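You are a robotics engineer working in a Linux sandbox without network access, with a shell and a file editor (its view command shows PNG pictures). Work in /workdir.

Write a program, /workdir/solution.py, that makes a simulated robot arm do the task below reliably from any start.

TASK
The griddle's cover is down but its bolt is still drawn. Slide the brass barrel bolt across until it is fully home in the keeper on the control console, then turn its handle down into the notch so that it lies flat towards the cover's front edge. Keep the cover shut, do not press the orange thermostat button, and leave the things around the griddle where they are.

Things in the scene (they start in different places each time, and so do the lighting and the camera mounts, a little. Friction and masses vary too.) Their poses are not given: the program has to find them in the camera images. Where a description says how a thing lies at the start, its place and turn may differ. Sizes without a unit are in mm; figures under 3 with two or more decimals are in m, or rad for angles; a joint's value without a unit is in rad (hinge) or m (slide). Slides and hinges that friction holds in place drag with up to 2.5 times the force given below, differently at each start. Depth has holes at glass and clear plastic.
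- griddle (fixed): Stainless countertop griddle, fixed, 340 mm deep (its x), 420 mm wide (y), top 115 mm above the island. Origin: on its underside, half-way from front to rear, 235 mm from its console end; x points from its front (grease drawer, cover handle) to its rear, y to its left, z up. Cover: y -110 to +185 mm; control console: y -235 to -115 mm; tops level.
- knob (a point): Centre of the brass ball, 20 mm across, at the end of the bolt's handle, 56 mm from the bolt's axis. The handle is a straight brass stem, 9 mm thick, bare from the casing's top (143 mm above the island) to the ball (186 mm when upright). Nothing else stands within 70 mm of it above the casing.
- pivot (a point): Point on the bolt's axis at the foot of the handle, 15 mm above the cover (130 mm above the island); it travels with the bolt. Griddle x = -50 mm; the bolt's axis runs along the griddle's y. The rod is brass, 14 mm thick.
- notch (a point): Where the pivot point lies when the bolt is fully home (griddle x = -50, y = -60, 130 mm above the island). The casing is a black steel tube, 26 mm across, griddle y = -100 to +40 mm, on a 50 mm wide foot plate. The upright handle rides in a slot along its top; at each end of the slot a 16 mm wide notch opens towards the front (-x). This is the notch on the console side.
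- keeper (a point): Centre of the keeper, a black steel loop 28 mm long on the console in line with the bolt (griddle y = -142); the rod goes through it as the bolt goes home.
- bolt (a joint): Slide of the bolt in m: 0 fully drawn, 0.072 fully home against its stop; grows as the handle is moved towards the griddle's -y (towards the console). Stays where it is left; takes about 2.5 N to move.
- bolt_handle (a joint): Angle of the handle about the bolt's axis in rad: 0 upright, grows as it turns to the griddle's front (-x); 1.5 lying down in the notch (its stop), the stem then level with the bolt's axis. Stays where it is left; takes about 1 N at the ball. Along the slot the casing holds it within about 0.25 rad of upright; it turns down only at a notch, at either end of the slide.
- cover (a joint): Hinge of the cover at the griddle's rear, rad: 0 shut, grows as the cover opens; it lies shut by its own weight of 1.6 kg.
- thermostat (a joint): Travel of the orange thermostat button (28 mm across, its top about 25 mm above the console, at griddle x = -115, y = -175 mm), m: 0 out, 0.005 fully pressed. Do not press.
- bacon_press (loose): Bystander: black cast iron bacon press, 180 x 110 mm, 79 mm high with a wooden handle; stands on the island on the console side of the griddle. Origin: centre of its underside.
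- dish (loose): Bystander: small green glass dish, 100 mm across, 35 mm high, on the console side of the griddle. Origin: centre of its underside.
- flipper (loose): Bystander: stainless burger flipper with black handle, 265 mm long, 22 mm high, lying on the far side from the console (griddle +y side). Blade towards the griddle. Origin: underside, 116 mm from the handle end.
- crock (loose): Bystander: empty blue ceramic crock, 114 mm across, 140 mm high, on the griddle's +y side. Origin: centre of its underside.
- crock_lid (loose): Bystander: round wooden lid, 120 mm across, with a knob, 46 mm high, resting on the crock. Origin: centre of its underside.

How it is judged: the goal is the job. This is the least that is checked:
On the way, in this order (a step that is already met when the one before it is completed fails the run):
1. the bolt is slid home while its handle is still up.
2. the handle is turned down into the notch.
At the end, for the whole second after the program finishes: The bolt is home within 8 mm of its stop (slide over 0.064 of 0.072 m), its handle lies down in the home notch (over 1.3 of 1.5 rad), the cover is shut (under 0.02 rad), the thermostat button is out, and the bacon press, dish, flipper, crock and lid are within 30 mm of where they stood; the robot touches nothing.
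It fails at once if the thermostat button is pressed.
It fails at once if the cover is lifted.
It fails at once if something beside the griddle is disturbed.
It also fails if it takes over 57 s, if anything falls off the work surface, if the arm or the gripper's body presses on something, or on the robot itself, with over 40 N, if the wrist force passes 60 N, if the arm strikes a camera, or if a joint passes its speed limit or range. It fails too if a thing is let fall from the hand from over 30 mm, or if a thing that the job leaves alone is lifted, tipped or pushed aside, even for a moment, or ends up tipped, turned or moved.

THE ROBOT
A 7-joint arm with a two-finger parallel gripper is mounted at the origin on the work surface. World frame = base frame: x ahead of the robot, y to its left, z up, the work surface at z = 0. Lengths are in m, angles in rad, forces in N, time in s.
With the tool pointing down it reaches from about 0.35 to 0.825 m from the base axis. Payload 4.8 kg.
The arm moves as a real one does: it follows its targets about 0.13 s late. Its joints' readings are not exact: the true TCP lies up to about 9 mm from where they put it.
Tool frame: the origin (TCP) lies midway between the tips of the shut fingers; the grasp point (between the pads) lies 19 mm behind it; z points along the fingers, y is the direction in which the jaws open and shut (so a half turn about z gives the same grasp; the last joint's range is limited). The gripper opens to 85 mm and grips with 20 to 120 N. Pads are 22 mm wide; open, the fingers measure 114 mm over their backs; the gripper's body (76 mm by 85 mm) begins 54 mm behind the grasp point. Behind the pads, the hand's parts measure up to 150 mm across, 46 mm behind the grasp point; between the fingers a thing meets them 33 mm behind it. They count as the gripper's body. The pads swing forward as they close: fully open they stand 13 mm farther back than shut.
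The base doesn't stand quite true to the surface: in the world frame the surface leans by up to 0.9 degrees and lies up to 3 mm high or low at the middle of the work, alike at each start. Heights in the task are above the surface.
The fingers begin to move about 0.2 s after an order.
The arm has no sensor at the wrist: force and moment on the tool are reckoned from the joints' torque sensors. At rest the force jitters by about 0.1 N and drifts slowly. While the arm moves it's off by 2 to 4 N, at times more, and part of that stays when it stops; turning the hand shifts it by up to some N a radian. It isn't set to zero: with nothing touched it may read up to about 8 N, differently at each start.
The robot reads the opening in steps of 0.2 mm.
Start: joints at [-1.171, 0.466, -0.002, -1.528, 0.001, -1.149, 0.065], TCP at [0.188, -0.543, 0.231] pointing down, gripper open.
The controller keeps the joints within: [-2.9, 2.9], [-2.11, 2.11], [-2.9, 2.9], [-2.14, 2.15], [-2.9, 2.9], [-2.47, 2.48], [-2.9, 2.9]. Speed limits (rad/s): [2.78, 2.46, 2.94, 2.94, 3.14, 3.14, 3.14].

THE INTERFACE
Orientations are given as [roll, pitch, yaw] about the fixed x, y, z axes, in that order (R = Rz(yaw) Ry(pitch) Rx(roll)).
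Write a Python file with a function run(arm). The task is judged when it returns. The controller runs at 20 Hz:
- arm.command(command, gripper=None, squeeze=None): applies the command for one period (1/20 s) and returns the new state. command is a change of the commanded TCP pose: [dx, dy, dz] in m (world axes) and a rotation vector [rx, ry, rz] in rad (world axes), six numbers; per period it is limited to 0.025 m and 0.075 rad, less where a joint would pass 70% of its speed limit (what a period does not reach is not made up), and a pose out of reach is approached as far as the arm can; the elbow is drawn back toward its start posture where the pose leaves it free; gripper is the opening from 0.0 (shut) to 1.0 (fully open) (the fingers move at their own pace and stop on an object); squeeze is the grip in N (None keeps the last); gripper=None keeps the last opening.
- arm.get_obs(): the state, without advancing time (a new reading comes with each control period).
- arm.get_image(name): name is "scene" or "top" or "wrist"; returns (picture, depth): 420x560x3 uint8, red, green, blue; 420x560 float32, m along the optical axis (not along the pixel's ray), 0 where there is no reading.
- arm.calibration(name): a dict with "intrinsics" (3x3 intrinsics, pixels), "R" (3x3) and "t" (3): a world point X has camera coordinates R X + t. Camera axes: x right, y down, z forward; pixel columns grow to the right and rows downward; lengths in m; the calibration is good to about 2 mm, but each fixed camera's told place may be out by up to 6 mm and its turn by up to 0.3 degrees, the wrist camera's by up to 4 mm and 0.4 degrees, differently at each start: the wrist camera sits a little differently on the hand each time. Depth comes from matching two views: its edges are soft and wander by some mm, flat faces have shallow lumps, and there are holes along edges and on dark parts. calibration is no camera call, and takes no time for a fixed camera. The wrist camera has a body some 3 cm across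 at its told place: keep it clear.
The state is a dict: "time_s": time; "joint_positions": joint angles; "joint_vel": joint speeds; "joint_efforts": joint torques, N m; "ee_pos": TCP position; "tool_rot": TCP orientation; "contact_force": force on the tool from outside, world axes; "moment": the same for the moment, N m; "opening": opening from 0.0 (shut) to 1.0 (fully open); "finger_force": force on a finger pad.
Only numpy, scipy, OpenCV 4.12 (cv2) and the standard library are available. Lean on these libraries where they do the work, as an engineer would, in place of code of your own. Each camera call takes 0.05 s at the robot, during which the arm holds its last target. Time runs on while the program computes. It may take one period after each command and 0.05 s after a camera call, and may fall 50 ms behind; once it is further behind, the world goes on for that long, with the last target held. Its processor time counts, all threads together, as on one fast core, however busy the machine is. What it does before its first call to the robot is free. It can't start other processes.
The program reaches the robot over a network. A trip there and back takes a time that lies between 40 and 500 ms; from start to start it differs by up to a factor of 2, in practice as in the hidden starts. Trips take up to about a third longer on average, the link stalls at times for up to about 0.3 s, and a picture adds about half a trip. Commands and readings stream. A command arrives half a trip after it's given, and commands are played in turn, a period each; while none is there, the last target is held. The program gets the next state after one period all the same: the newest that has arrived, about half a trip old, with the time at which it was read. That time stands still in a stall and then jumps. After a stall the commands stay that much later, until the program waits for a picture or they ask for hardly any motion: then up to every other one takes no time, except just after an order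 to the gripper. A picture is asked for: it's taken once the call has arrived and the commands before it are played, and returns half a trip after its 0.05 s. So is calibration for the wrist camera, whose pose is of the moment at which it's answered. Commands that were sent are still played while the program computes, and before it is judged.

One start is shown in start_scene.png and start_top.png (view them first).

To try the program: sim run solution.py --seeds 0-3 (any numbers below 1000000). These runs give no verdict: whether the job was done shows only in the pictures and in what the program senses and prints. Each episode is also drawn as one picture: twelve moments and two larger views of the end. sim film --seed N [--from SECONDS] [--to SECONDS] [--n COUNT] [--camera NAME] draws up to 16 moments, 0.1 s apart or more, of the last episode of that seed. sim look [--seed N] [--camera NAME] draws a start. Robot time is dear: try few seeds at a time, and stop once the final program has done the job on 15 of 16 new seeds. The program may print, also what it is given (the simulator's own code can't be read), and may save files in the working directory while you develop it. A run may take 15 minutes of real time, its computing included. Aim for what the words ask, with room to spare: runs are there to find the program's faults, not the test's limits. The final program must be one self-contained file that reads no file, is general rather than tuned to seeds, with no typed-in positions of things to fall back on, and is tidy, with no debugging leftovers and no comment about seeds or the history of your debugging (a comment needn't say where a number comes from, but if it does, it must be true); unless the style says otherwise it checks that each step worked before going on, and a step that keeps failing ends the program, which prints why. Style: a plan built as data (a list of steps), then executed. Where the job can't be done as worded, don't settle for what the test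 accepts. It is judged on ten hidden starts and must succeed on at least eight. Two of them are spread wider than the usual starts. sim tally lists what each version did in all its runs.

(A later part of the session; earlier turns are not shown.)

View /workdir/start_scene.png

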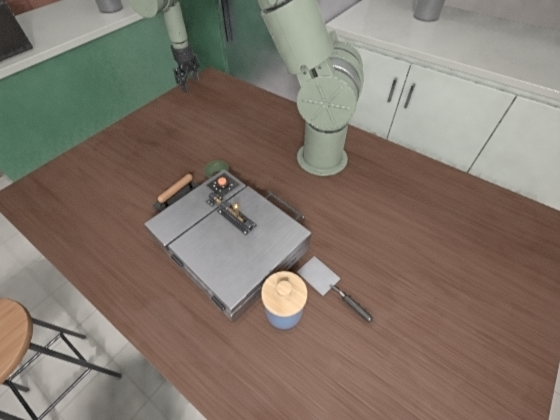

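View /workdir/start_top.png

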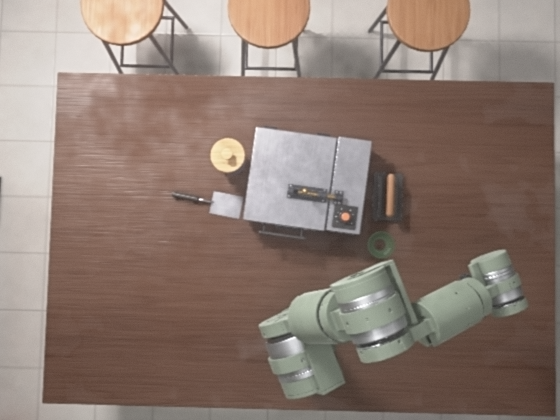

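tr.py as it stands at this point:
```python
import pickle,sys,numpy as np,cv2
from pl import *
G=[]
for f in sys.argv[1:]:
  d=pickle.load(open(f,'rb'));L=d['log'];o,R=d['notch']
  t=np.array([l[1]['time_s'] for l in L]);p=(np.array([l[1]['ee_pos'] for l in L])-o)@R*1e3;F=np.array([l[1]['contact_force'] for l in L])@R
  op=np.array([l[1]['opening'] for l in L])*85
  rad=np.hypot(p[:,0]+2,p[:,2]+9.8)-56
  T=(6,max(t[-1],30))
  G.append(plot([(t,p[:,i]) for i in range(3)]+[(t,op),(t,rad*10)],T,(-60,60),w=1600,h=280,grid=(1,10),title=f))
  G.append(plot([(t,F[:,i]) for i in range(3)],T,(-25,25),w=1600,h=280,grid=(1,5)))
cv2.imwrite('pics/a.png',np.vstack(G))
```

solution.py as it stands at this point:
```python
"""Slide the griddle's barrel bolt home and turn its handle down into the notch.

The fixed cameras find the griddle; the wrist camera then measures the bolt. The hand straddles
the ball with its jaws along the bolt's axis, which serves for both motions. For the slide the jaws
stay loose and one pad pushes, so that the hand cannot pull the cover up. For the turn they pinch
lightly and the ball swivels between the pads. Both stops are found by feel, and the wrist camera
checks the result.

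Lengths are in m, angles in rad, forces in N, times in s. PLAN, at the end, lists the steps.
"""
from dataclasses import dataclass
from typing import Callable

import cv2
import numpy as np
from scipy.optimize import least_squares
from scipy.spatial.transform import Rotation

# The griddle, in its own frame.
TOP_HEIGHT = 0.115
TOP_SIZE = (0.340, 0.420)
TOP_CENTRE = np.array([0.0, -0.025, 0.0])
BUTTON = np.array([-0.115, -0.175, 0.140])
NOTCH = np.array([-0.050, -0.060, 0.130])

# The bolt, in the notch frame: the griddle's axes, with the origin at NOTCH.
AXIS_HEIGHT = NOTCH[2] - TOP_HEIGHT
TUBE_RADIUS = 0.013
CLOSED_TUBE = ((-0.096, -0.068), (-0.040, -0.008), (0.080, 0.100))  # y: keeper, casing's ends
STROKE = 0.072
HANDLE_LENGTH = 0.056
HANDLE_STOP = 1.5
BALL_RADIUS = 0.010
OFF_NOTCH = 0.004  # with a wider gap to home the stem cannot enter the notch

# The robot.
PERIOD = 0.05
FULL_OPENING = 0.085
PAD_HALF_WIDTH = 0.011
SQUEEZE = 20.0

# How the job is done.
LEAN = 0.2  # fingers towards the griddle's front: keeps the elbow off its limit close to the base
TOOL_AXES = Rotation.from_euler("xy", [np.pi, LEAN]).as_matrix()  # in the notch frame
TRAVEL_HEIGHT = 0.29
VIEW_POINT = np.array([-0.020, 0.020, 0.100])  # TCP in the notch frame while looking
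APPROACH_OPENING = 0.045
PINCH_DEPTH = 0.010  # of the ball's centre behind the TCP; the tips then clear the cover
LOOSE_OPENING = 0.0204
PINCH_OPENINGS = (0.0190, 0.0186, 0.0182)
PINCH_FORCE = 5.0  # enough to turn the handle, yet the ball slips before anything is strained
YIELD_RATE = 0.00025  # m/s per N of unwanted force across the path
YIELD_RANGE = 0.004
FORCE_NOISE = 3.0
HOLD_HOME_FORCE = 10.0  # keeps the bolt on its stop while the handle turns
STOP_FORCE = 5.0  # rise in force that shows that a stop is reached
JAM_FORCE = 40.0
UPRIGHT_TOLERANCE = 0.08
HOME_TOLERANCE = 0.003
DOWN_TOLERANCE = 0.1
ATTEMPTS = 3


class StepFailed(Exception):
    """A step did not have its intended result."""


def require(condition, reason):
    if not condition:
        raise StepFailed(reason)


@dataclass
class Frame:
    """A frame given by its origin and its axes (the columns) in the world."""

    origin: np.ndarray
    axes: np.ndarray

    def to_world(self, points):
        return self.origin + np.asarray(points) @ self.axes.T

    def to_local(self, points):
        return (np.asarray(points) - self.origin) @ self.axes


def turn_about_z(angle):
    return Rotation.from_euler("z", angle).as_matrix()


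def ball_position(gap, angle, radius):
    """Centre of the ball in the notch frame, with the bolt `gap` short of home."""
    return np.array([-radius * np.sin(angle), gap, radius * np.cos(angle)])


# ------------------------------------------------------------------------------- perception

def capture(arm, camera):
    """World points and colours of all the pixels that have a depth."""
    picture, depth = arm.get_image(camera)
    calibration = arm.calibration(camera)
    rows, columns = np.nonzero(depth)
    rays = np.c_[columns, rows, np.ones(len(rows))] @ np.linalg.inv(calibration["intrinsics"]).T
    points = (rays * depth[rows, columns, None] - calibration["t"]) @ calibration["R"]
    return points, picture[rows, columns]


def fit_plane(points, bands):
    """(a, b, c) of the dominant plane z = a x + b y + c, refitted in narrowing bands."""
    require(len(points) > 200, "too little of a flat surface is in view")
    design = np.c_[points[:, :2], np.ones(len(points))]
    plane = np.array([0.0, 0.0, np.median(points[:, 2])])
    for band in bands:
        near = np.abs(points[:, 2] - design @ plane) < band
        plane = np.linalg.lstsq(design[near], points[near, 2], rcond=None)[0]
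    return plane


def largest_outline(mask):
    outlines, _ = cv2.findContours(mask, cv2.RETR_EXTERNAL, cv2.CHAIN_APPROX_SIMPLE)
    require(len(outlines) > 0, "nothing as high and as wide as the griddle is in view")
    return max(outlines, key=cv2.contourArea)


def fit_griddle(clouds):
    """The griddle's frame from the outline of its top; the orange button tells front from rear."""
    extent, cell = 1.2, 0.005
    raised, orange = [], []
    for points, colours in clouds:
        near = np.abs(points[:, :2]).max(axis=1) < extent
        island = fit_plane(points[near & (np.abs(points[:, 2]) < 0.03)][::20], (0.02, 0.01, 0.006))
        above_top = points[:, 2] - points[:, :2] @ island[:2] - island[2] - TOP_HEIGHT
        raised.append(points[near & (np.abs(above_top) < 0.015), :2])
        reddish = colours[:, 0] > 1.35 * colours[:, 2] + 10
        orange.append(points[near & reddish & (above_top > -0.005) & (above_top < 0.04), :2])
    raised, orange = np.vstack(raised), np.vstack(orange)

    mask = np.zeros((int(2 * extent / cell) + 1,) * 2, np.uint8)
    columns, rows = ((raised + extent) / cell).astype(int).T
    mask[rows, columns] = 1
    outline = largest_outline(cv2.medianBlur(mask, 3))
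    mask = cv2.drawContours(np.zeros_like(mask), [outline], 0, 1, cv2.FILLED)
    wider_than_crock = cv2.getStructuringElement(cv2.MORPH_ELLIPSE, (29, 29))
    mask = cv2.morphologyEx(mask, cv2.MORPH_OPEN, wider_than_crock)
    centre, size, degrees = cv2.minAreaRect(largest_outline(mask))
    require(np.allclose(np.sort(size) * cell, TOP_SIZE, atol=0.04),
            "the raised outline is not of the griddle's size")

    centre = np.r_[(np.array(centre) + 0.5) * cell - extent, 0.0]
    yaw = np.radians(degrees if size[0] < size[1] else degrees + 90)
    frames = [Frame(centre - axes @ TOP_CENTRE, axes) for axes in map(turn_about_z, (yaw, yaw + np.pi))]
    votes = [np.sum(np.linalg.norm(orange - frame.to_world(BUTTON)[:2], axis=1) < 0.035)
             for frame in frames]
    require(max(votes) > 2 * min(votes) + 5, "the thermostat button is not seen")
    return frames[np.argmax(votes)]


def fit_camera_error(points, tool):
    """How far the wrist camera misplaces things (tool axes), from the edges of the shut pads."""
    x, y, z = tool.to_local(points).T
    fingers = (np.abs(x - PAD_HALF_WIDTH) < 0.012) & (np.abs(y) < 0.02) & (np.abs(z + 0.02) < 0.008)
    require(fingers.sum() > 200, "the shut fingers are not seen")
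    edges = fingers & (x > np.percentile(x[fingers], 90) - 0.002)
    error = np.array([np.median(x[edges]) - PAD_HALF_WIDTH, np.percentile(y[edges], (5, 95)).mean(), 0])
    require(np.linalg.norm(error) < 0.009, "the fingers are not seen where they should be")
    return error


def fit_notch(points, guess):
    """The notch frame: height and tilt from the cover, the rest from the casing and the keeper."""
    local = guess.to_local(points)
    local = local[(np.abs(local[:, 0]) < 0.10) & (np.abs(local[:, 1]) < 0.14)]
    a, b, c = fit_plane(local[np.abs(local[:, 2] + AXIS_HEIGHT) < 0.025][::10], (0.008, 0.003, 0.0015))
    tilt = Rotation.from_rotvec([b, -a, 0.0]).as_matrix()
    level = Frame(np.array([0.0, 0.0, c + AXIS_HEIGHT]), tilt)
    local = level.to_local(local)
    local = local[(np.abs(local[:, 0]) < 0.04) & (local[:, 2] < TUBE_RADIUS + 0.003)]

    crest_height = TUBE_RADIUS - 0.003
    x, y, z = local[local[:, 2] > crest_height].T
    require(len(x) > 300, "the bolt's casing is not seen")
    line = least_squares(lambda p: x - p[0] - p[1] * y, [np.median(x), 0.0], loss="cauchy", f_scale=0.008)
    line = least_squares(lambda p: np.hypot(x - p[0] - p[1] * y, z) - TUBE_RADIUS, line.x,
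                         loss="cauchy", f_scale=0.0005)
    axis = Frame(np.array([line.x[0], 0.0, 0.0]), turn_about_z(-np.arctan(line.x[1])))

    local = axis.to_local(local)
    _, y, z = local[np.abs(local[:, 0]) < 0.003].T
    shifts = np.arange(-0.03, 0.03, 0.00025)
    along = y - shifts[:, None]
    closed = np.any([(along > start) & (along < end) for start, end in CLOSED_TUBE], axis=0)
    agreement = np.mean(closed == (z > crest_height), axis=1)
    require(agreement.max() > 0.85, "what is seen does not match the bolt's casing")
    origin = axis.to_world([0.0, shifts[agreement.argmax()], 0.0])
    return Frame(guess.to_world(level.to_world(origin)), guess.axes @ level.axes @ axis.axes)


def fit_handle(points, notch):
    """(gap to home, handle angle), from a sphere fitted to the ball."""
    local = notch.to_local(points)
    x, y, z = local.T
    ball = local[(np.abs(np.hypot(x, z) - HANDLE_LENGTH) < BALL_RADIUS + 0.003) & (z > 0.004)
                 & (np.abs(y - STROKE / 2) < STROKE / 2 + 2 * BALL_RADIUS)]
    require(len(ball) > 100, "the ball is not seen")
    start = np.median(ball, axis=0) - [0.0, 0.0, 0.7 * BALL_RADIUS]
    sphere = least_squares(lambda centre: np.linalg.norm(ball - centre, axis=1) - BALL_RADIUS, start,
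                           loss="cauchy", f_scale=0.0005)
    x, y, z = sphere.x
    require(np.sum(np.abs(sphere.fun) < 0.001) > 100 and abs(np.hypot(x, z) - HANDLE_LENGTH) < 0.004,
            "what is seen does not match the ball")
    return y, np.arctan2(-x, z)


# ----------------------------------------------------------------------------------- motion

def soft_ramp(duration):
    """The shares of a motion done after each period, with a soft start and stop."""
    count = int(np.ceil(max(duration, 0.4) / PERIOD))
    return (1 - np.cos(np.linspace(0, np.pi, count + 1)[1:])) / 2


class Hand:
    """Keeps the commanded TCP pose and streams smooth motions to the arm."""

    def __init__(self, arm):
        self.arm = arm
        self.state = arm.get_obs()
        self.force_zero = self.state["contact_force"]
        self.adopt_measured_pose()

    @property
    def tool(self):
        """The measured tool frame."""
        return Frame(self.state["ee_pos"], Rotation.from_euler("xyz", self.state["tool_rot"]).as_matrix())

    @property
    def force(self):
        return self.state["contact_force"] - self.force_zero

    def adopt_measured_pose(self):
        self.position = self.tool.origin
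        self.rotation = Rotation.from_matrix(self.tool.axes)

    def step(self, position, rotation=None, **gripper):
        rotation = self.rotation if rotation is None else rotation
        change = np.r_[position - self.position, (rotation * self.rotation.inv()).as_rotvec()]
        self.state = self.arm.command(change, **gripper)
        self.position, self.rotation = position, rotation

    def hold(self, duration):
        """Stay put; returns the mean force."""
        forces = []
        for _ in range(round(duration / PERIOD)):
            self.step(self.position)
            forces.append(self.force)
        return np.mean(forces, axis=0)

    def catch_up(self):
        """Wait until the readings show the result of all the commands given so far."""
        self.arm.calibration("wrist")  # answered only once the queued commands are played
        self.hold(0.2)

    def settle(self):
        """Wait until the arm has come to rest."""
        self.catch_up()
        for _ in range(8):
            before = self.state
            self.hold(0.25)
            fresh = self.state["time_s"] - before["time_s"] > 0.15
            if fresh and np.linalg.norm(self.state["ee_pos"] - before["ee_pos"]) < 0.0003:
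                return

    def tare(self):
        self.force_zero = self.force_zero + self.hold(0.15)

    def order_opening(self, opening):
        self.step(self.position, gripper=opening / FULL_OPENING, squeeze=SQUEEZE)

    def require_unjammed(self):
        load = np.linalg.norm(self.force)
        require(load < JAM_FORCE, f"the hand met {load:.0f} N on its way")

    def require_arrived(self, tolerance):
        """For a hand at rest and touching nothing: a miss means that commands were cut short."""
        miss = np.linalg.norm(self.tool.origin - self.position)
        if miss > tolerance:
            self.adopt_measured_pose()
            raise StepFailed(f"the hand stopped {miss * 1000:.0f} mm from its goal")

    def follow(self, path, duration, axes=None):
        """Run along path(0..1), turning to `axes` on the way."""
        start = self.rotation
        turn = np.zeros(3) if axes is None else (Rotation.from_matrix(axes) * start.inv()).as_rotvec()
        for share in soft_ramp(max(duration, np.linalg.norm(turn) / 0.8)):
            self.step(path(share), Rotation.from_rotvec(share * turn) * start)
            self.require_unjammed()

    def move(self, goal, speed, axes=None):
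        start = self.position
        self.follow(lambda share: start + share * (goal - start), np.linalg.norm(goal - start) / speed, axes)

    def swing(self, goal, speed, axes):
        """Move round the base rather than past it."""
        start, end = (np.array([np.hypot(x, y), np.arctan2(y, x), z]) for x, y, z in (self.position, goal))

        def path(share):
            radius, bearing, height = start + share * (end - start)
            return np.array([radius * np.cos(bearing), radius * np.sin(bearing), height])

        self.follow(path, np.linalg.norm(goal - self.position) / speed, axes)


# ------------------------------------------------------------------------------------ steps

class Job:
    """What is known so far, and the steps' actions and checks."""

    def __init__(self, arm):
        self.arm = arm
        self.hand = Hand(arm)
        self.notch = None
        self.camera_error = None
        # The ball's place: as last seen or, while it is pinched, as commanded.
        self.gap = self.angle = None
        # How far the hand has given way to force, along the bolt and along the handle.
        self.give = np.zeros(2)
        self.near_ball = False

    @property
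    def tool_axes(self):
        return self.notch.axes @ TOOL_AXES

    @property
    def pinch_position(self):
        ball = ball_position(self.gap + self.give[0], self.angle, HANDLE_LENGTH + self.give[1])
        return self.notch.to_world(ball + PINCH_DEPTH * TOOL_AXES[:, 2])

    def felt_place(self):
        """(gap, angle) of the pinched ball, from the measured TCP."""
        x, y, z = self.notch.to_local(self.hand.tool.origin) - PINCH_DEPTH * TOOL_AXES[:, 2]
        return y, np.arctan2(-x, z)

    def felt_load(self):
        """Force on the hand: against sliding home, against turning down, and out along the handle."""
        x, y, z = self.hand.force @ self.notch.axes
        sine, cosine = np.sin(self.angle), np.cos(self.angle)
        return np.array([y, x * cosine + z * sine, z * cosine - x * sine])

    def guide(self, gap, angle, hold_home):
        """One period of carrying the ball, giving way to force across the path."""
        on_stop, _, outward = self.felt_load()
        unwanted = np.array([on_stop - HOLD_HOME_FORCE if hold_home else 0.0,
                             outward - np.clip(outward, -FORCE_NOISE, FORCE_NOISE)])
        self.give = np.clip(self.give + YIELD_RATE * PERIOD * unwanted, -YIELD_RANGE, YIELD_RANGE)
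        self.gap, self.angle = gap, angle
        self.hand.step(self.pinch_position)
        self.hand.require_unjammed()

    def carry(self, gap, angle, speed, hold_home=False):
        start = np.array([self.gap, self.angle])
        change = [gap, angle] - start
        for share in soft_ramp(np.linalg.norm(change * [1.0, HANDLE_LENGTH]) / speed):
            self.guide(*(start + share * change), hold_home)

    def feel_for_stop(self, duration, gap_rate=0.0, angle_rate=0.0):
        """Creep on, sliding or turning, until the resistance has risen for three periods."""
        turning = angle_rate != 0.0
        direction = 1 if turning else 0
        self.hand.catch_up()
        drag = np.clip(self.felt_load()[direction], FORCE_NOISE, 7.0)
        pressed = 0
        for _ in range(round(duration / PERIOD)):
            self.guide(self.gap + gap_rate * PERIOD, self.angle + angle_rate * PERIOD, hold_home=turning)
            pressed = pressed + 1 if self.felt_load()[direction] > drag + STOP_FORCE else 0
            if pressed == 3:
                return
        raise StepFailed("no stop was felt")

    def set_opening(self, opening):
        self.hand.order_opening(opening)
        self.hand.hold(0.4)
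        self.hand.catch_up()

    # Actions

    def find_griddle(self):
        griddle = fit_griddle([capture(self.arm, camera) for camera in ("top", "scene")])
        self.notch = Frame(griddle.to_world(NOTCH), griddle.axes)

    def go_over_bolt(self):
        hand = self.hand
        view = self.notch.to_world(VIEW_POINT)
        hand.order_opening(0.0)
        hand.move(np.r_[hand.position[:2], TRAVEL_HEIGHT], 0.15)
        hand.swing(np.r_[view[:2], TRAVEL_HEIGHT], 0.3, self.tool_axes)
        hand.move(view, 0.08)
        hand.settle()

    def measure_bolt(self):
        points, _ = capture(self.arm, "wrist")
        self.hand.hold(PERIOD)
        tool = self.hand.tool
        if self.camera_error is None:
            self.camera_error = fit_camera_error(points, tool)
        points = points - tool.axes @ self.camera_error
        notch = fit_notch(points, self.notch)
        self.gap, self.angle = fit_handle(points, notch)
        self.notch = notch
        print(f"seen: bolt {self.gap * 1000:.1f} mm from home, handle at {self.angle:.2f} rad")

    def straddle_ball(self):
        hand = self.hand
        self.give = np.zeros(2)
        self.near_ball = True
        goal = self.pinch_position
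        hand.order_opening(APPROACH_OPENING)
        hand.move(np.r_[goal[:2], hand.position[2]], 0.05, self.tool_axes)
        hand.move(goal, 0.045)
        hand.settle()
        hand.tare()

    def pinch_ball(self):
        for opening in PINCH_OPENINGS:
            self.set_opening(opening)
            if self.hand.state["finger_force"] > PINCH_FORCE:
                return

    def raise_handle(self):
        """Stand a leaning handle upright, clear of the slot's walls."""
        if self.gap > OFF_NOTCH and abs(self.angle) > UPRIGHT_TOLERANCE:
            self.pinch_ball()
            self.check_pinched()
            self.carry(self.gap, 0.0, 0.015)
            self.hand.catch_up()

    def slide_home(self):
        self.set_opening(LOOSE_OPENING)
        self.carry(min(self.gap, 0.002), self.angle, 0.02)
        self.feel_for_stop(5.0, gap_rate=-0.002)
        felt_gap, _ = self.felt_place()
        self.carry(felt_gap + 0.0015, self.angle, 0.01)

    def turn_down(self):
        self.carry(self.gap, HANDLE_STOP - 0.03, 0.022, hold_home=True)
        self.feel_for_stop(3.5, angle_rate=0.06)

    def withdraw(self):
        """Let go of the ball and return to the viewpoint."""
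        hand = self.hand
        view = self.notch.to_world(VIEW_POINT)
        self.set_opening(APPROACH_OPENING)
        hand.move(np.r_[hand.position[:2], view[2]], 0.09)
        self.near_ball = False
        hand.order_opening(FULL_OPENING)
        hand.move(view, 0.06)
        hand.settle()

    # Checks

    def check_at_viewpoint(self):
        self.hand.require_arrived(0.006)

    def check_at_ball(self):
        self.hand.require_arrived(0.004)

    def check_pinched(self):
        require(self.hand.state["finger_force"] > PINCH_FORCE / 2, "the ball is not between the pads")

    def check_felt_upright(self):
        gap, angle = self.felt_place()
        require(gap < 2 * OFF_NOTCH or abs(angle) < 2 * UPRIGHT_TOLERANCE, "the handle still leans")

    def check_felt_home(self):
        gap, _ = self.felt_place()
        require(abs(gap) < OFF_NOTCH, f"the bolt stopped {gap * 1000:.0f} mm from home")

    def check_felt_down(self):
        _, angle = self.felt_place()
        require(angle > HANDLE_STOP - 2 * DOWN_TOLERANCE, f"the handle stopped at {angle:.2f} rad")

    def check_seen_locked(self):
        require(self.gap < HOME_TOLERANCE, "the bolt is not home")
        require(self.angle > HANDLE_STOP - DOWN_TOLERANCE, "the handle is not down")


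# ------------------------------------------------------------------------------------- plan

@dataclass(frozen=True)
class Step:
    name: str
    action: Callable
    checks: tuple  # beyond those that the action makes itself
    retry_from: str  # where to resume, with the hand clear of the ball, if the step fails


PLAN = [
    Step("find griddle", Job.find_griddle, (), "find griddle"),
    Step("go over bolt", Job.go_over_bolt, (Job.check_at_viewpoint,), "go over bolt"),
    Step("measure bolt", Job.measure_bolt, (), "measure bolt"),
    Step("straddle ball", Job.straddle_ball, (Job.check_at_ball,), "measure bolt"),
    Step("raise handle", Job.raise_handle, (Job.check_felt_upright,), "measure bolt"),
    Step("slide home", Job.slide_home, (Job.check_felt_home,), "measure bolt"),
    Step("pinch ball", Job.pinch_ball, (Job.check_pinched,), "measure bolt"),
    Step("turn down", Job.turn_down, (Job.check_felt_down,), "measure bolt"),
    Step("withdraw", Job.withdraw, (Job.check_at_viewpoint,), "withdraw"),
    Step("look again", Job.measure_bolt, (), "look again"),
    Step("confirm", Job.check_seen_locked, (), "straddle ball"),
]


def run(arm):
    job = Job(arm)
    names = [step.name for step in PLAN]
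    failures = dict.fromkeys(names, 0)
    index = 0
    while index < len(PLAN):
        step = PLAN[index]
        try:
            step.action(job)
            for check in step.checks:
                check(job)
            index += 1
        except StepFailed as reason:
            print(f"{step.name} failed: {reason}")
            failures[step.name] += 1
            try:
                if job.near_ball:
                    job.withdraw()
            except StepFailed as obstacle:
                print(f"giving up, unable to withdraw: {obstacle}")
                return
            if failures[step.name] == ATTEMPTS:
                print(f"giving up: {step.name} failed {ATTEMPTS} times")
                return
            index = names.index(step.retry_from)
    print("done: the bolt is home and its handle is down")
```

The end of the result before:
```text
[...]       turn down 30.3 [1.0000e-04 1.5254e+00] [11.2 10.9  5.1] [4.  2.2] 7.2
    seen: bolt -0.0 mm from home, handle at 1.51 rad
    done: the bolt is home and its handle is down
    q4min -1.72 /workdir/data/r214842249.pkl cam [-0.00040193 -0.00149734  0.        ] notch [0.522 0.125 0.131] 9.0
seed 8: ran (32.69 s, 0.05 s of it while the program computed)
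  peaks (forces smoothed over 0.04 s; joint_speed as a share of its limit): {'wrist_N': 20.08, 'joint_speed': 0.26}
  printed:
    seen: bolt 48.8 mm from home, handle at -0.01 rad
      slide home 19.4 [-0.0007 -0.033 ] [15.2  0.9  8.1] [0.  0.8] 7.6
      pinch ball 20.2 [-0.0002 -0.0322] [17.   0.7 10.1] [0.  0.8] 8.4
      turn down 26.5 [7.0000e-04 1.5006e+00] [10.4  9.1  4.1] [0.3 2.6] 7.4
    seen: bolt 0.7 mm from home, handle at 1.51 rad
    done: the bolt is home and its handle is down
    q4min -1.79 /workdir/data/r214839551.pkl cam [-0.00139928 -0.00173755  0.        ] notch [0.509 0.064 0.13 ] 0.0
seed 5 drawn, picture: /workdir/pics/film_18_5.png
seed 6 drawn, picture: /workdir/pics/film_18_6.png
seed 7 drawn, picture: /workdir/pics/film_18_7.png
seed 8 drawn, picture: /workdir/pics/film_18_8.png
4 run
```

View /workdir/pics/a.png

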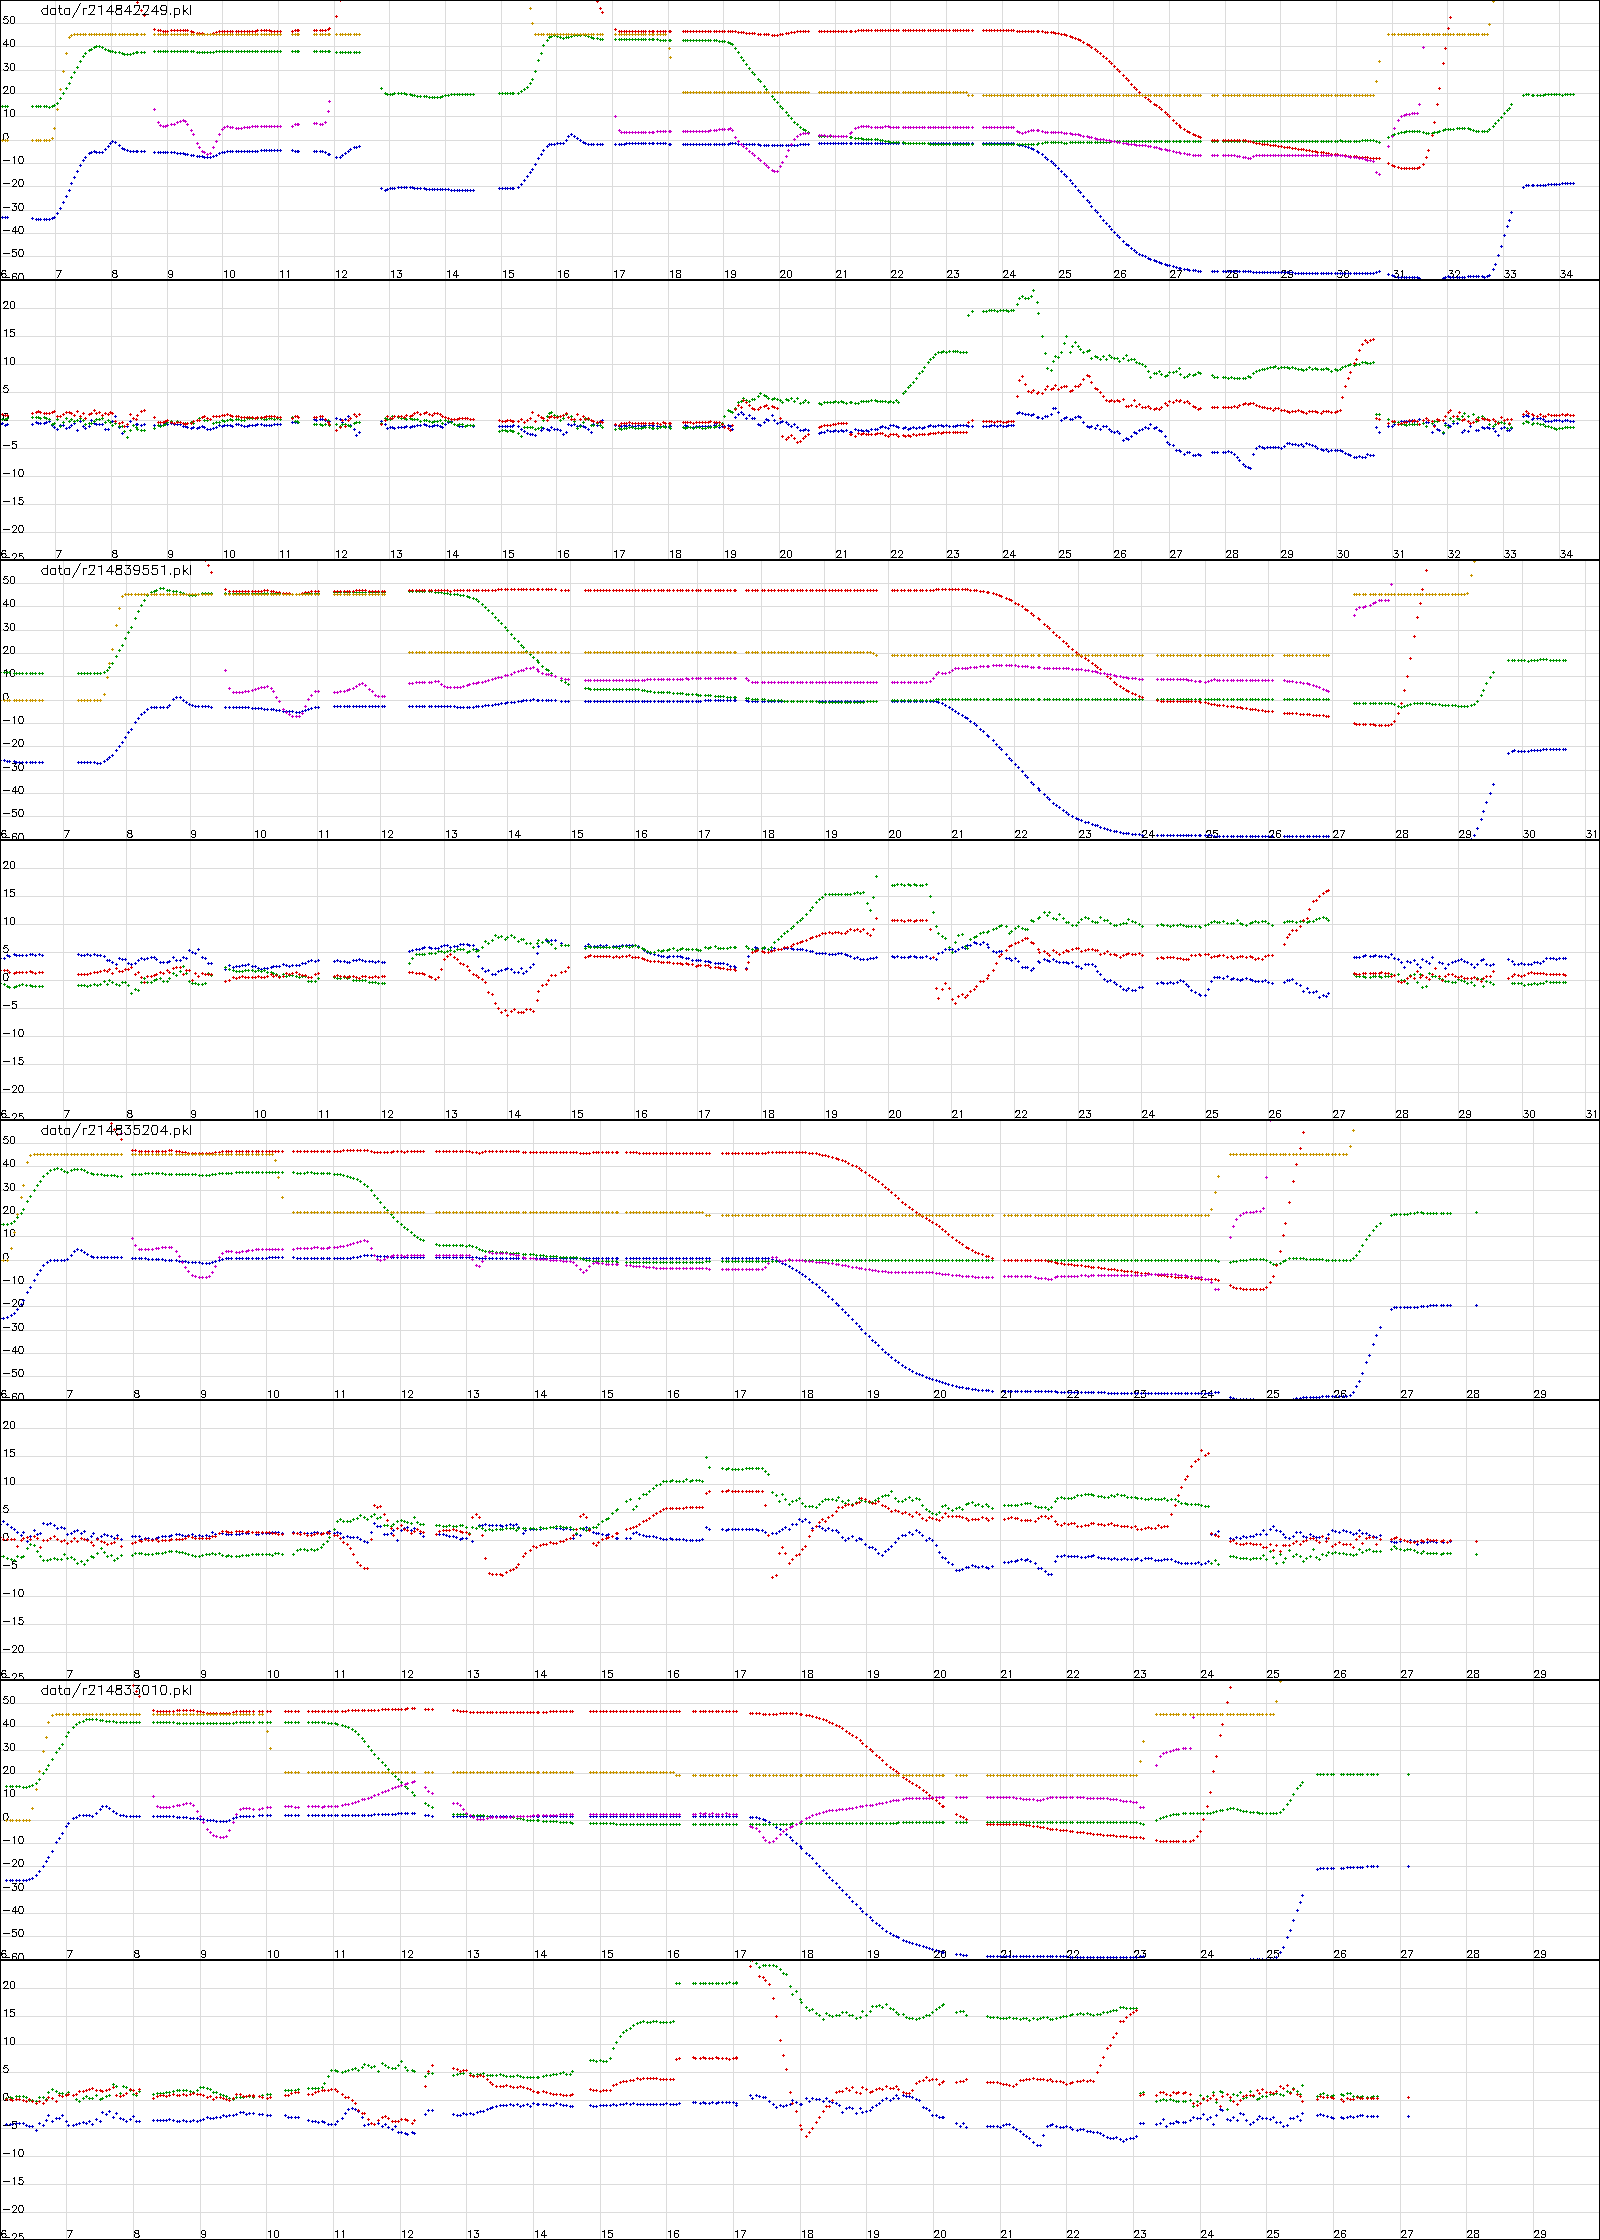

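```bash
cd /workdir; python3 - <<'E'
s=open('solution.py').read()
def rep(a,b):
    global s
    assert s.count(a)==1,a
    s=s.replace(a,b)
rep('''    def follow(self, path, duration, axes=None):
        """Run along path(0..1), turning to `axes` on the way."""
''','''    def follow(self, path, speed, axes=None):
        """Run along path(0..1) at a mean speed, turning to `axes` on the way."""
        length = np.linalg.norm(np.diff([path(s) for s in np.linspace(0, 1, 11)], axis=0), axis=1).sum()
''')
rep("max(duration, np.linalg.norm(turn) / 0.8)","max(length / speed, np.linalg.norm(turn) / 0.8)")
rep("np.linalg.norm(goal - start) / speed, axes)","speed, axes)")
rep("np.linalg.norm(goal - self.position) / speed, axes)","speed, axes)")
rep("TRAVEL_HEIGHT], 0.3,","TRAVEL_HEIGHT], 0.28,")
rep('''        felt_gap, _ = self.felt_place()
        self.carry(felt_gap + 0.0015, self.angle, 0.01)
''','''
    def ease_off(self):
        """Centre the opened jaws on the ball, so that the turn starts with the arm unloaded."""
        self.gap = self.felt_place()[0] + STOP_FLEX
        self.give = np.zeros(2)
        self.hand.order_opening(EASED_OPENING)
        self.hand.move(self.pinch_position, 0.01)
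        self.hand.settle()
        self.hand.tare()
''')
rep("PINCH_OPENINGS =","EASED_OPENING = 0.032\nPINCH_OPENINGS =")
rep("JAM_FORCE =","STOP_FLEX = 0.001  # how far the TCP is past the ball's centre once the stop is felt\nJAM_FORCE =")
rep('''    Step("pinch ball",''','''    Step("ease off", Job.ease_off, (Job.check_at_ball,), "measure bolt"),
    Step("pinch ball",''')
open('solution.py','w').write(s)
E
cat solution.py devtail.py > t.py; sim run t.py --seeds 6,7,9,10; python3 tr.py $(ls -t data/r*.pkl|head -4)
```

View /workdir/pics/a.png

```text
seed 6: ran (29.35 s)
  peaks (forces smoothed over 0.04 s; joint_speed as a share of its limit): {'wrist_N': 18.33, 'joint_speed': 0.22}
  printed:
    seen: bolt 42.8 mm from home, handle at -0.07 rad
      slide home 15.3 [-0.0012 -0.0687] [13.6  1.7  6.2] [0.  0.1] 6.7
      pinch ball 17.4 [-0.0005 -0.065 ] [10.3  0.8  6.6] [0. 0.] 7.0
      turn down 23.9 [-2.0000e-04  1.5343e+00] [10.1 11.3  4.3] [-1.3  3.1] 7.5
    seen: bolt 0.7 mm from home, handle at 1.51 rad
    done: the bolt is home and its handle is down
    q4min -1.79 /workdir/data/r214911275.pkl cam [0.00021196 0.00100875 0.        ] notch [ 0.511 -0.065  0.135] -10.0
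seed 7: ran (30.75 s)
  peaks (forces smoothed over 0.04 s; joint_speed as a share of its limit): {'wrist_N': 18.03, 'joint_speed': 0.22}
  printed:
    seen: bolt 42.8 mm from home, handle at 0.01 rad
      slide home 16.7 [-0.0014  0.009 ] [ 9.1 -1.8 -3.8] [ 0.  -0.2] 5.8
      pinch ball 18.7 [-0.0008  0.0113] [12.3  1.1  7.5] [0. 0.] 7.4
      turn down 25.1 [2.0000e-04 1.5195e+00] [ 9.8 11.4  3.8] [-0.7  1.9] 7.4
    seen: bolt 0.3 mm from home, handle at 1.52 rad
    done: the bolt is home and its handle is down
    q4min -1.72 /workdir/data/r214915144.pkl cam [-0.00055712 -0.00138644  0.        ] notch [0.523 0.124 0.132] 9.0
seed 9: ran (28.91 s, 0.05 s of it while the program computed)
  peaks (forces smoothed over 0.04 s; joint_speed as a share of its limit): {'wrist_N': 20.09, 'joint_speed': 0.23}
  printed:
    seen: bolt 36.7 mm from home, handle at 0.06 rad
      slide home 14.9 [-0.0012  0.0519] [ 9.9 -1.4  4.1] [0. 0.] 5.6
      pinch ball 17.0 [-0.0003  0.0452] [ 6.5 -2.5  8.7] [0. 0.] 6.6
      turn down 23.2 [-2.0000e-04  1.5041e+00] [12.1 11.7  4. ] [0.8 2.1] 7.4
    seen: bolt -0.2 mm from home, handle at 1.51 rad
    done: the bolt is home and its handle is down
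    q4min -1.83 /workdir/data/r214911631.pkl cam [-2.37398741e-05  1.49052825e-03  0.00000000e+00] notch [ 0.482 -0.139  0.134] 11.0
seed 10: ran (42.49 s, 0.05 s of it while the program computed)
  peaks (forces smoothed over 0.04 s; joint_speed as a share of its limit): {'wrist_N': 19.93, 'joint_speed': 0.22}
  printed:
    seen: bolt 46.4 mm from home, handle at -0.03 rad
    slide home failed: no stop was felt
    seen: bolt 0.5 mm from home, handle at -0.05 rad
      slide home 28.4 [-0.0009 -0.0305] [8.4 1.6 2.4] [0. 0.] 3.8
      pinch ball 30.4 [-0.0001 -0.0529] [ 3.1 -1.2  3.1] [0. 0.] 6.6
      turn down 37.1 [-7.0000e-04  1.4992e+00] [10.8 10.9  4.4] [-0.4  1.6] 8.1
    seen: bolt 0.6 mm from home, handle at 1.51 rad
    done: the bolt is home and its handle is down
    q4min -1.63 /workdir/data/r214929036.pkl cam [-0.00277552 -0.00243674  0.        ] notch [ 0.571 -0.065  0.13 ] 8.0
seed 6 drawn, picture: /workdir/pics/film_22_6.png
seed 7 drawn, picture: /workdir/pics/film_22_7.png
seed 9 drawn, picture: /workdir/pics/film_22_9.png
seed 10 drawn, picture: /workdir/pics/film_22_10.png
4 run
```

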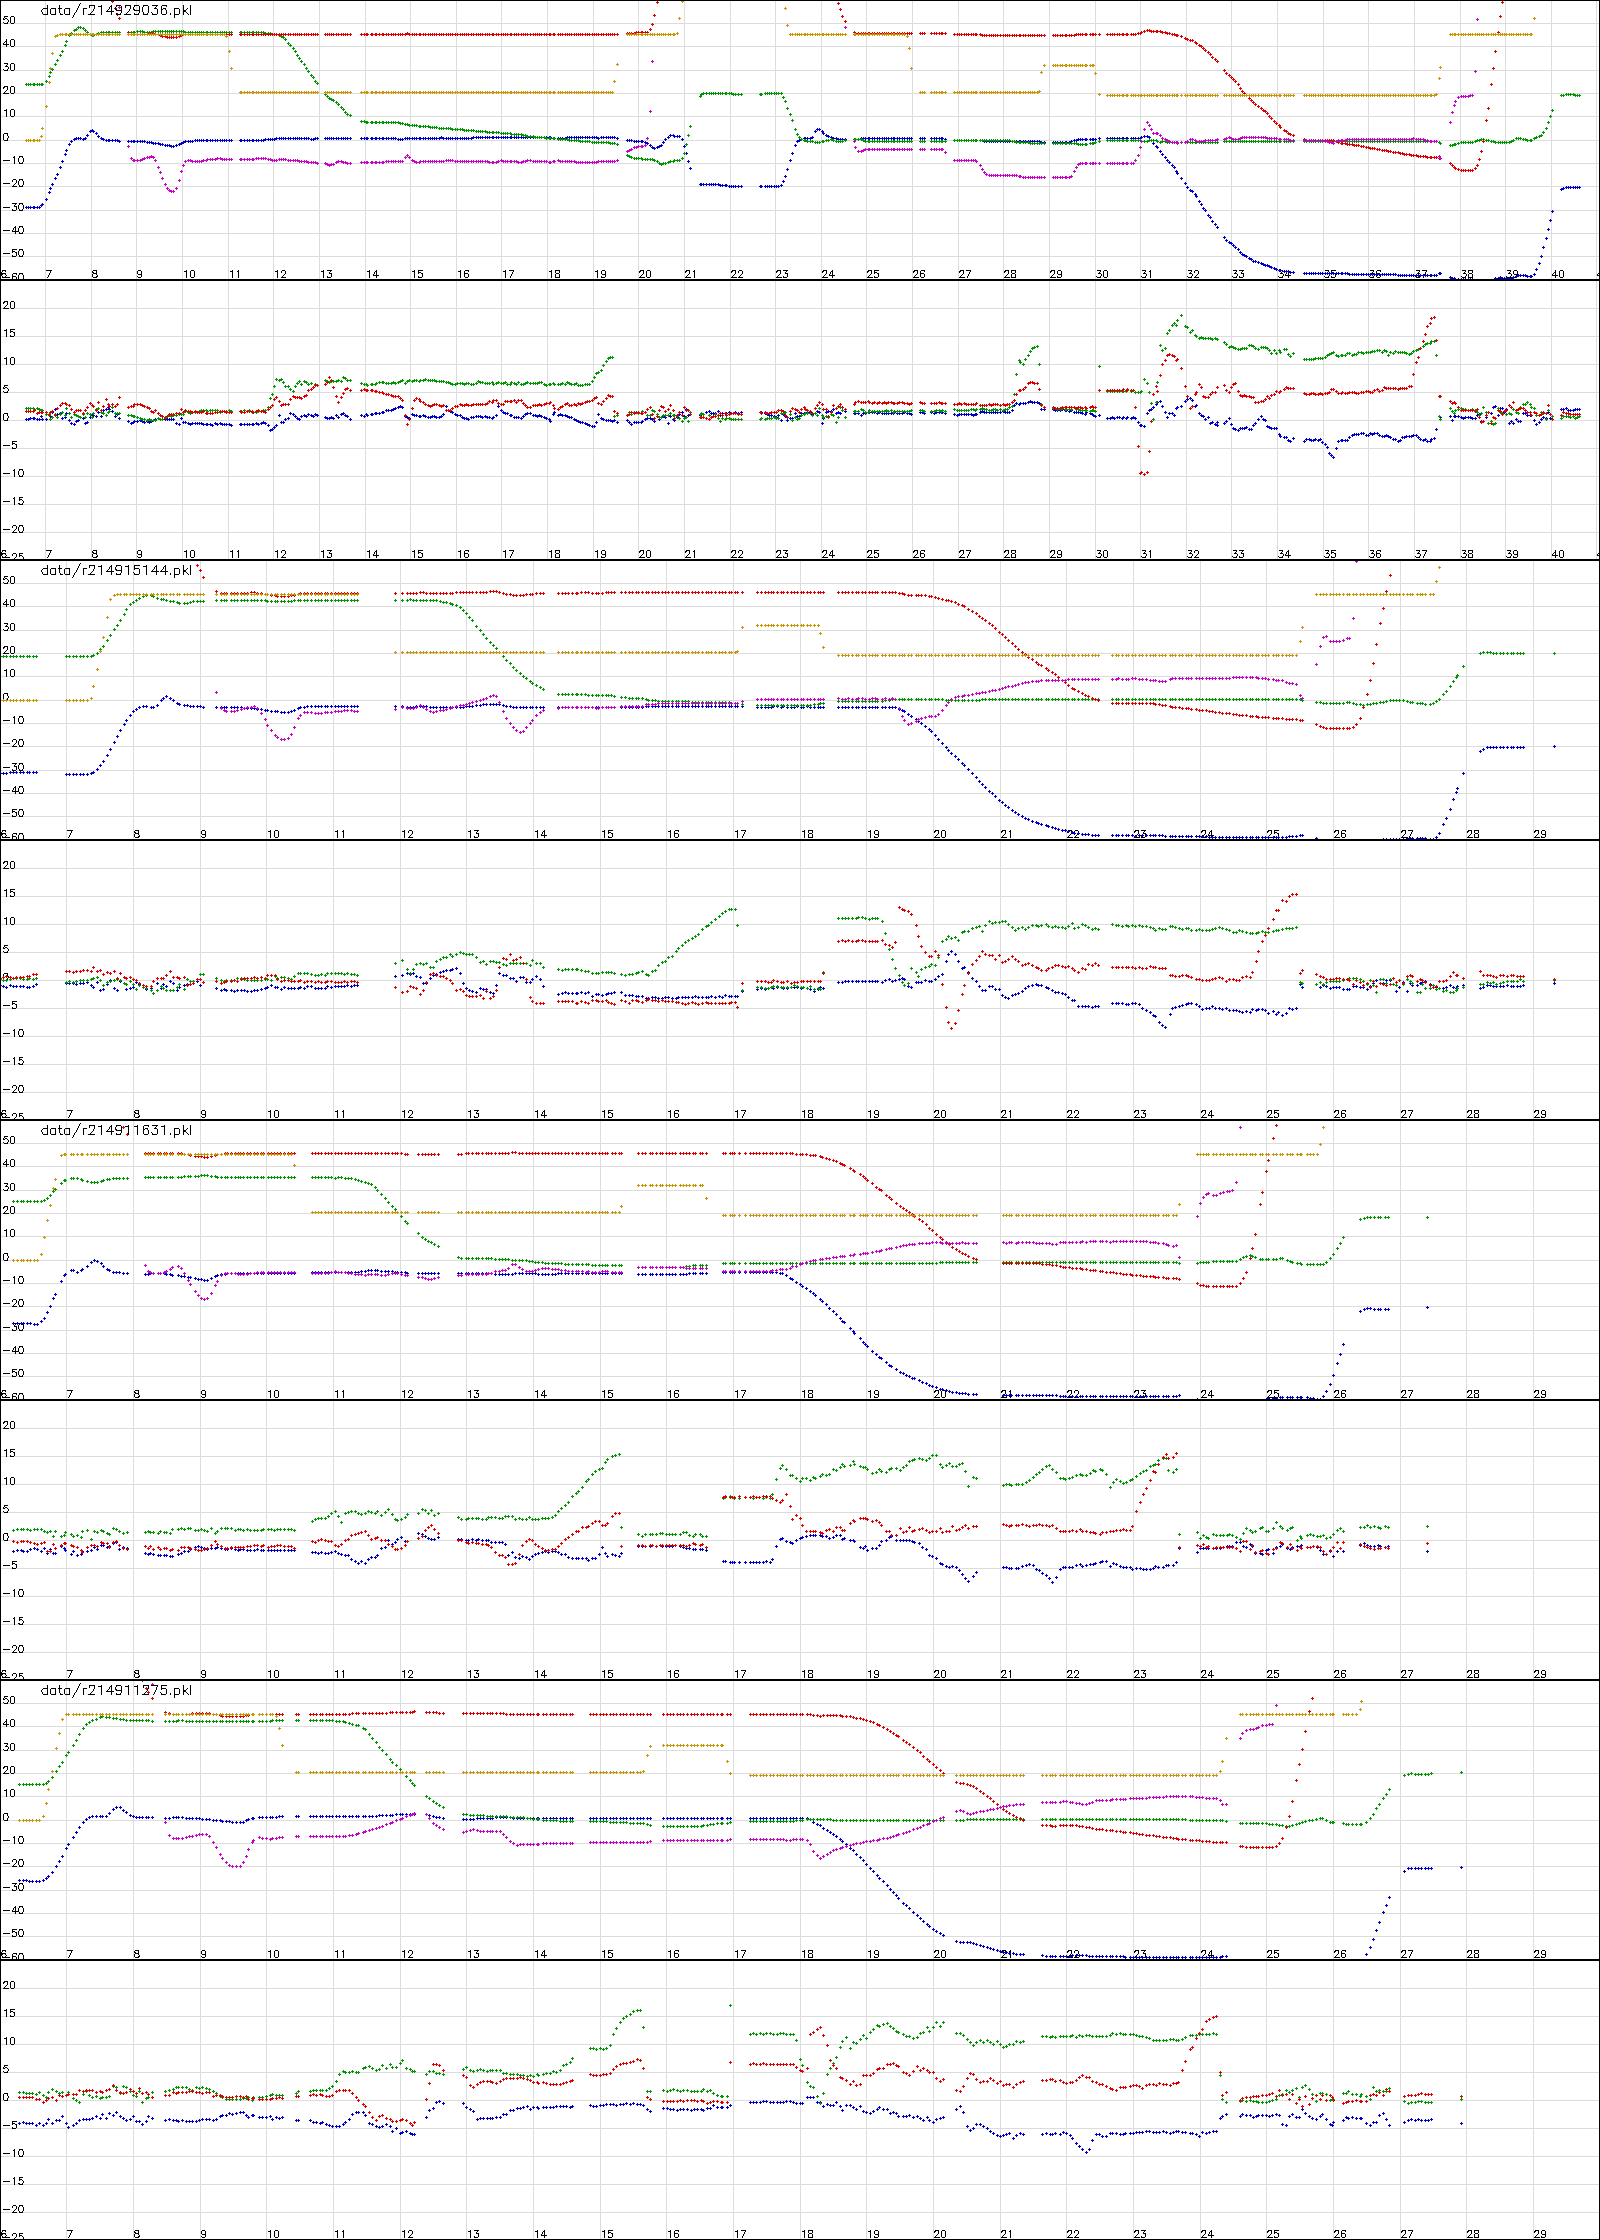

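```bash
cd /workdir; python3 - <<'E'
s=open('solution.py').read()
def rep(a,b):
    global s
    assert s.count(a)==1,a
    s=s.replace(a,b)
a=s.index("    def feel_for_stop");b=s.index("    def set_opening")
s=s[:a]+'''    def feel_for_stop(self, gap_rate=0.0, angle_rate=0.0):
        """Creep on, sliding or turning, until the resistance has risen for three periods."""
        turning = angle_rate != 0.0
        direction = 1 if turning else 0
        self.hand.catch_up()
        drag = np.clip(self.felt_load()[direction], FORCE_NOISE, GREATEST_DRAG)
        pressed = 0
        for _ in range(round(CREEP_TIME / PERIOD)):
            self.guide(self.gap + gap_rate * PERIOD, self.angle + angle_rate * PERIOD, hold_home=turning)
            pressed = pressed + 1 if self.felt_load()[direction] > drag + STOP_FORCE else 0
            if pressed == 3:
                return
            gap, angle = self.felt_place()
            if gap < -2 * OFF_NOTCH or angle > HANDLE_STOP + 1.5 * DOWN_TOLERANCE:
                break
        raise StepFailed("no stop was felt")

'''+s[b:]
rep('''        self.carry(min(self.gap, 0.002), self.angle, 0.02)
        self.feel_for_stop(5.0, gap_rate=-0.002)
''','''        self.carry(min(self.gap, CREEP_GAP), self.angle, 0.02)
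        self.hand.catch_up()
        lag = self.felt_place()[0] - CREEP_GAP  # under load, the joints' friction holds the arm back
        if CREEP_GAP < lag < 4 * CREEP_GAP:
            self.carry(self.gap - lag, self.angle, 0.01)
        self.feel_for_stop(gap_rate=-0.002)
''')
rep("self.feel_for_stop(3.5, angle_rate=0.06)","self.feel_for_stop(angle_rate=0.06)")
rep("YIELD_RANGE = 0.004\n","YIELD_RANGE = ((-0.008, -0.004), (0.004, 0.004))  # least and most: along the bolt, along the handle\n")
rep("-YIELD_RANGE, YIELD_RANGE)","*YIELD_RANGE)")
rep("STOP_FORCE =","CREEP_GAP = 0.002\nCREEP_TIME = 7.0\nGREATEST_DRAG = 7.0\nSTOP_FORCE =")
rep("abs(gap) < OFF_NOTCH, f","gap < OFF_NOTCH, f")
open('solution.py','w').write(s)
E
cat > off2.py <<'E'
import pickle,glob,numpy as np
src=open('solution.py').read()
src=src.replace("    require(max(votes)","    print(' size',(np.sort(size)*cell).round(3),'votes',votes,end='')\n    require(max(votes)").replace("    require(agreement.max()","    print(' agr',agreement.max().round(3),'sh',round(shifts[agreement.argmax()]*1e3),'x',round(line.x[0]*1e3),'yaw',round(line.x[1],3),end='')\n    require(agreement.max()").replace("    x, y, z = sphere.x\n","    x, y, z = sphere.x;print(' n',np.sum(np.abs(sphere.fun) < 0.001),'R',round(np.hypot(x,z)*1e3,1),end='')\n")
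exec(src)
class A:
    def __init__(s,v):s.v=v
    def get_image(s,n):return s.v[1]
    def calibration(s,n):return s.v[2]
for f in sorted(glob.glob('data/r*.pkl'))[4:]:
    I=pickle.load(open(f,'rb'))['img']
    g=fit_griddle([capture(A(v),'') for v in I[:2]]);n=Frame(g.to_world(NOTCH),g.axes)
    for v in (I[2],I[-1]):
        P,_=capture(A(v),'');n=fit_notch(P,n);fit_handle(P,n);print(' |',end='')
    print()
E
python3 off2.py; cat solution.py devtail.py > t.py; sim run t.py --seeds 0,10
```

```text
 size [0.347 0.425] votes [np.int64(188), np.int64(0)] agr 0.963 sh 2 x 6 yaw 0.005 n 765 R 55.8 | agr 0.971 sh 0 x 1 yaw 0.001 n 396 R 55.0 |
 size [0.343 0.433] votes [np.int64(0), np.int64(174)] agr 0.965 sh 1 x 12 yaw 0.01 n 844 R 56.2 | agr 0.971 sh 0 x 0 yaw 0.0 n 377 R 55.7 |
 size [0.347 0.428] votes [np.int64(0), np.int64(153)] agr 0.964 sh -8 x 2 yaw -0.015 n 812 R 56.0 | agr 0.974 sh 0 x 0 yaw 0.003 n 327 R 55.6 |
 size [0.343 0.43 ] votes [np.int64(0), np.int64(158)] agr 0.968 sh 4 x 6 yaw 0.008 n 869 R 55.8 | agr 0.969 sh -1 x 1 yaw 0.003 n 352 R 55.6 |
 size [0.344 0.422] votes [np.int64(0), np.int64(194)] agr 0.967 sh 3 x 8 yaw 0.029 n 798 R 55.8 | agr 0.965 sh 0 x 0 yaw 0.003 n 302 R 55.0 |
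 size [0.347 0.428] votes [np.int64(179), np.int64(0)] agr 0.948 sh 6 x 4 yaw 0.012 n 837 R 56.2 | agr 0.974 sh 0 x 1 yaw 0.001 n 361 R 55.9 |
 size [0.345 0.42 ] votes [np.int64(184), np.int64(0)] agr 0.958 sh 3 x 11 yaw -0.008 n 838 R 56.0 | agr 0.971 sh 0 x 0 yaw -0.001 n 392 R 55.3 |
 size [0.343 0.43 ] votes [np.int64(0), np.int64(158)] agr 0.971 sh 3 x 6 yaw 0.011 n 848 R 55.7 | agr 0.967 sh 0 x 1 yaw -0.002 n 346 R 55.8 |
 size [0.346 0.429] votes [np.int64(181), np.int64(0)] agr 0.965 sh -9 x 8 yaw 0.003 n 852 R 55.6 | agr 0.967 sh 1 x 1 yaw -0.001 n 395 R 55.4 |
 size [0.345 0.42 ] votes [np.int64(184), np.int64(0)] agr 0.956 sh 3 x 12 yaw -0.009 n 834 R 56.0 | agr 0.969 sh 0 x 1 yaw 0.001 n 389 R 55.0 |
 size [0.345 0.43 ] votes [np.int64(160), np.int64(0)] agr 0.962 sh -1 x 8 yaw -0.01 n 837 R 56.0 | agr 0.969 sh 0 x 0 yaw -0.003 n 399 R 55.4 |
seed 0: ran (34.87 s, 0.06 s of it while the program computed)
  peaks (forces smoothed over 0.04 s; joint_speed as a share of its limit): {'wrist_N': 21.12, 'joint_speed': 0.22}
  printed:
    seen: bolt 45.1 mm from home, handle at 0.12 rad
      slide home 18.9 [-0.0015 -0.0198] [13.4 -0.2 -0.5] [0.  0.5] 6.4
      pinch ball 22.1 [-0.0004 -0.0065] [ 4.5 -1.2  6.1] [0. 0.] 6.4
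      turn down 28.8 [-9.0000e-04  1.5049e+00] [11.7 11.4  3.2] [0.9 1.6] 7.6
    seen: bolt 0.2 mm from home, handle at 1.52 rad
    done: the bolt is home and its handle is down
    q4min -1.75 /workdir/data/r215016817.pkl cam [-0.00252729  0.00093756  0.        ] notch [ 0.521 -0.09   0.132] 2.0
seed 10: ran (32.25 s)
  peaks (forces smoothed over 0.04 s; joint_speed as a share of its limit): {'wrist_N': 19.04, 'joint_speed': 0.22}
  printed:
    seen: bolt 46.8 mm from home, handle at -0.03 rad
      slide home 17.3 [-0.0013 -0.0564] [13.2  0.4  3.6] [0.  0.4] 6.5
      pinch ball 20.1 [-0.0003 -0.0317] [ 6.4 -1.3  4.2] [0. 0.] 6.7
      turn down 26.8 [-5.000e-04  1.513e+00] [11.4 10.   4.3] [0.7 2.1] 7.6
    seen: bolt 0.8 mm from home, handle at 1.51 rad
    done: the bolt is home and its handle is down
    q4min -1.63 /workdir/data/r215012621.pkl cam [-0.00266774 -0.00238748  0.        ] notch [ 0.571 -0.065  0.13 ] 8.0
seed 0 drawn, picture: /workdir/pics/film_24_0.png
seed 10 drawn, picture: /workdir/pics/film_24_10.png
2 run
```

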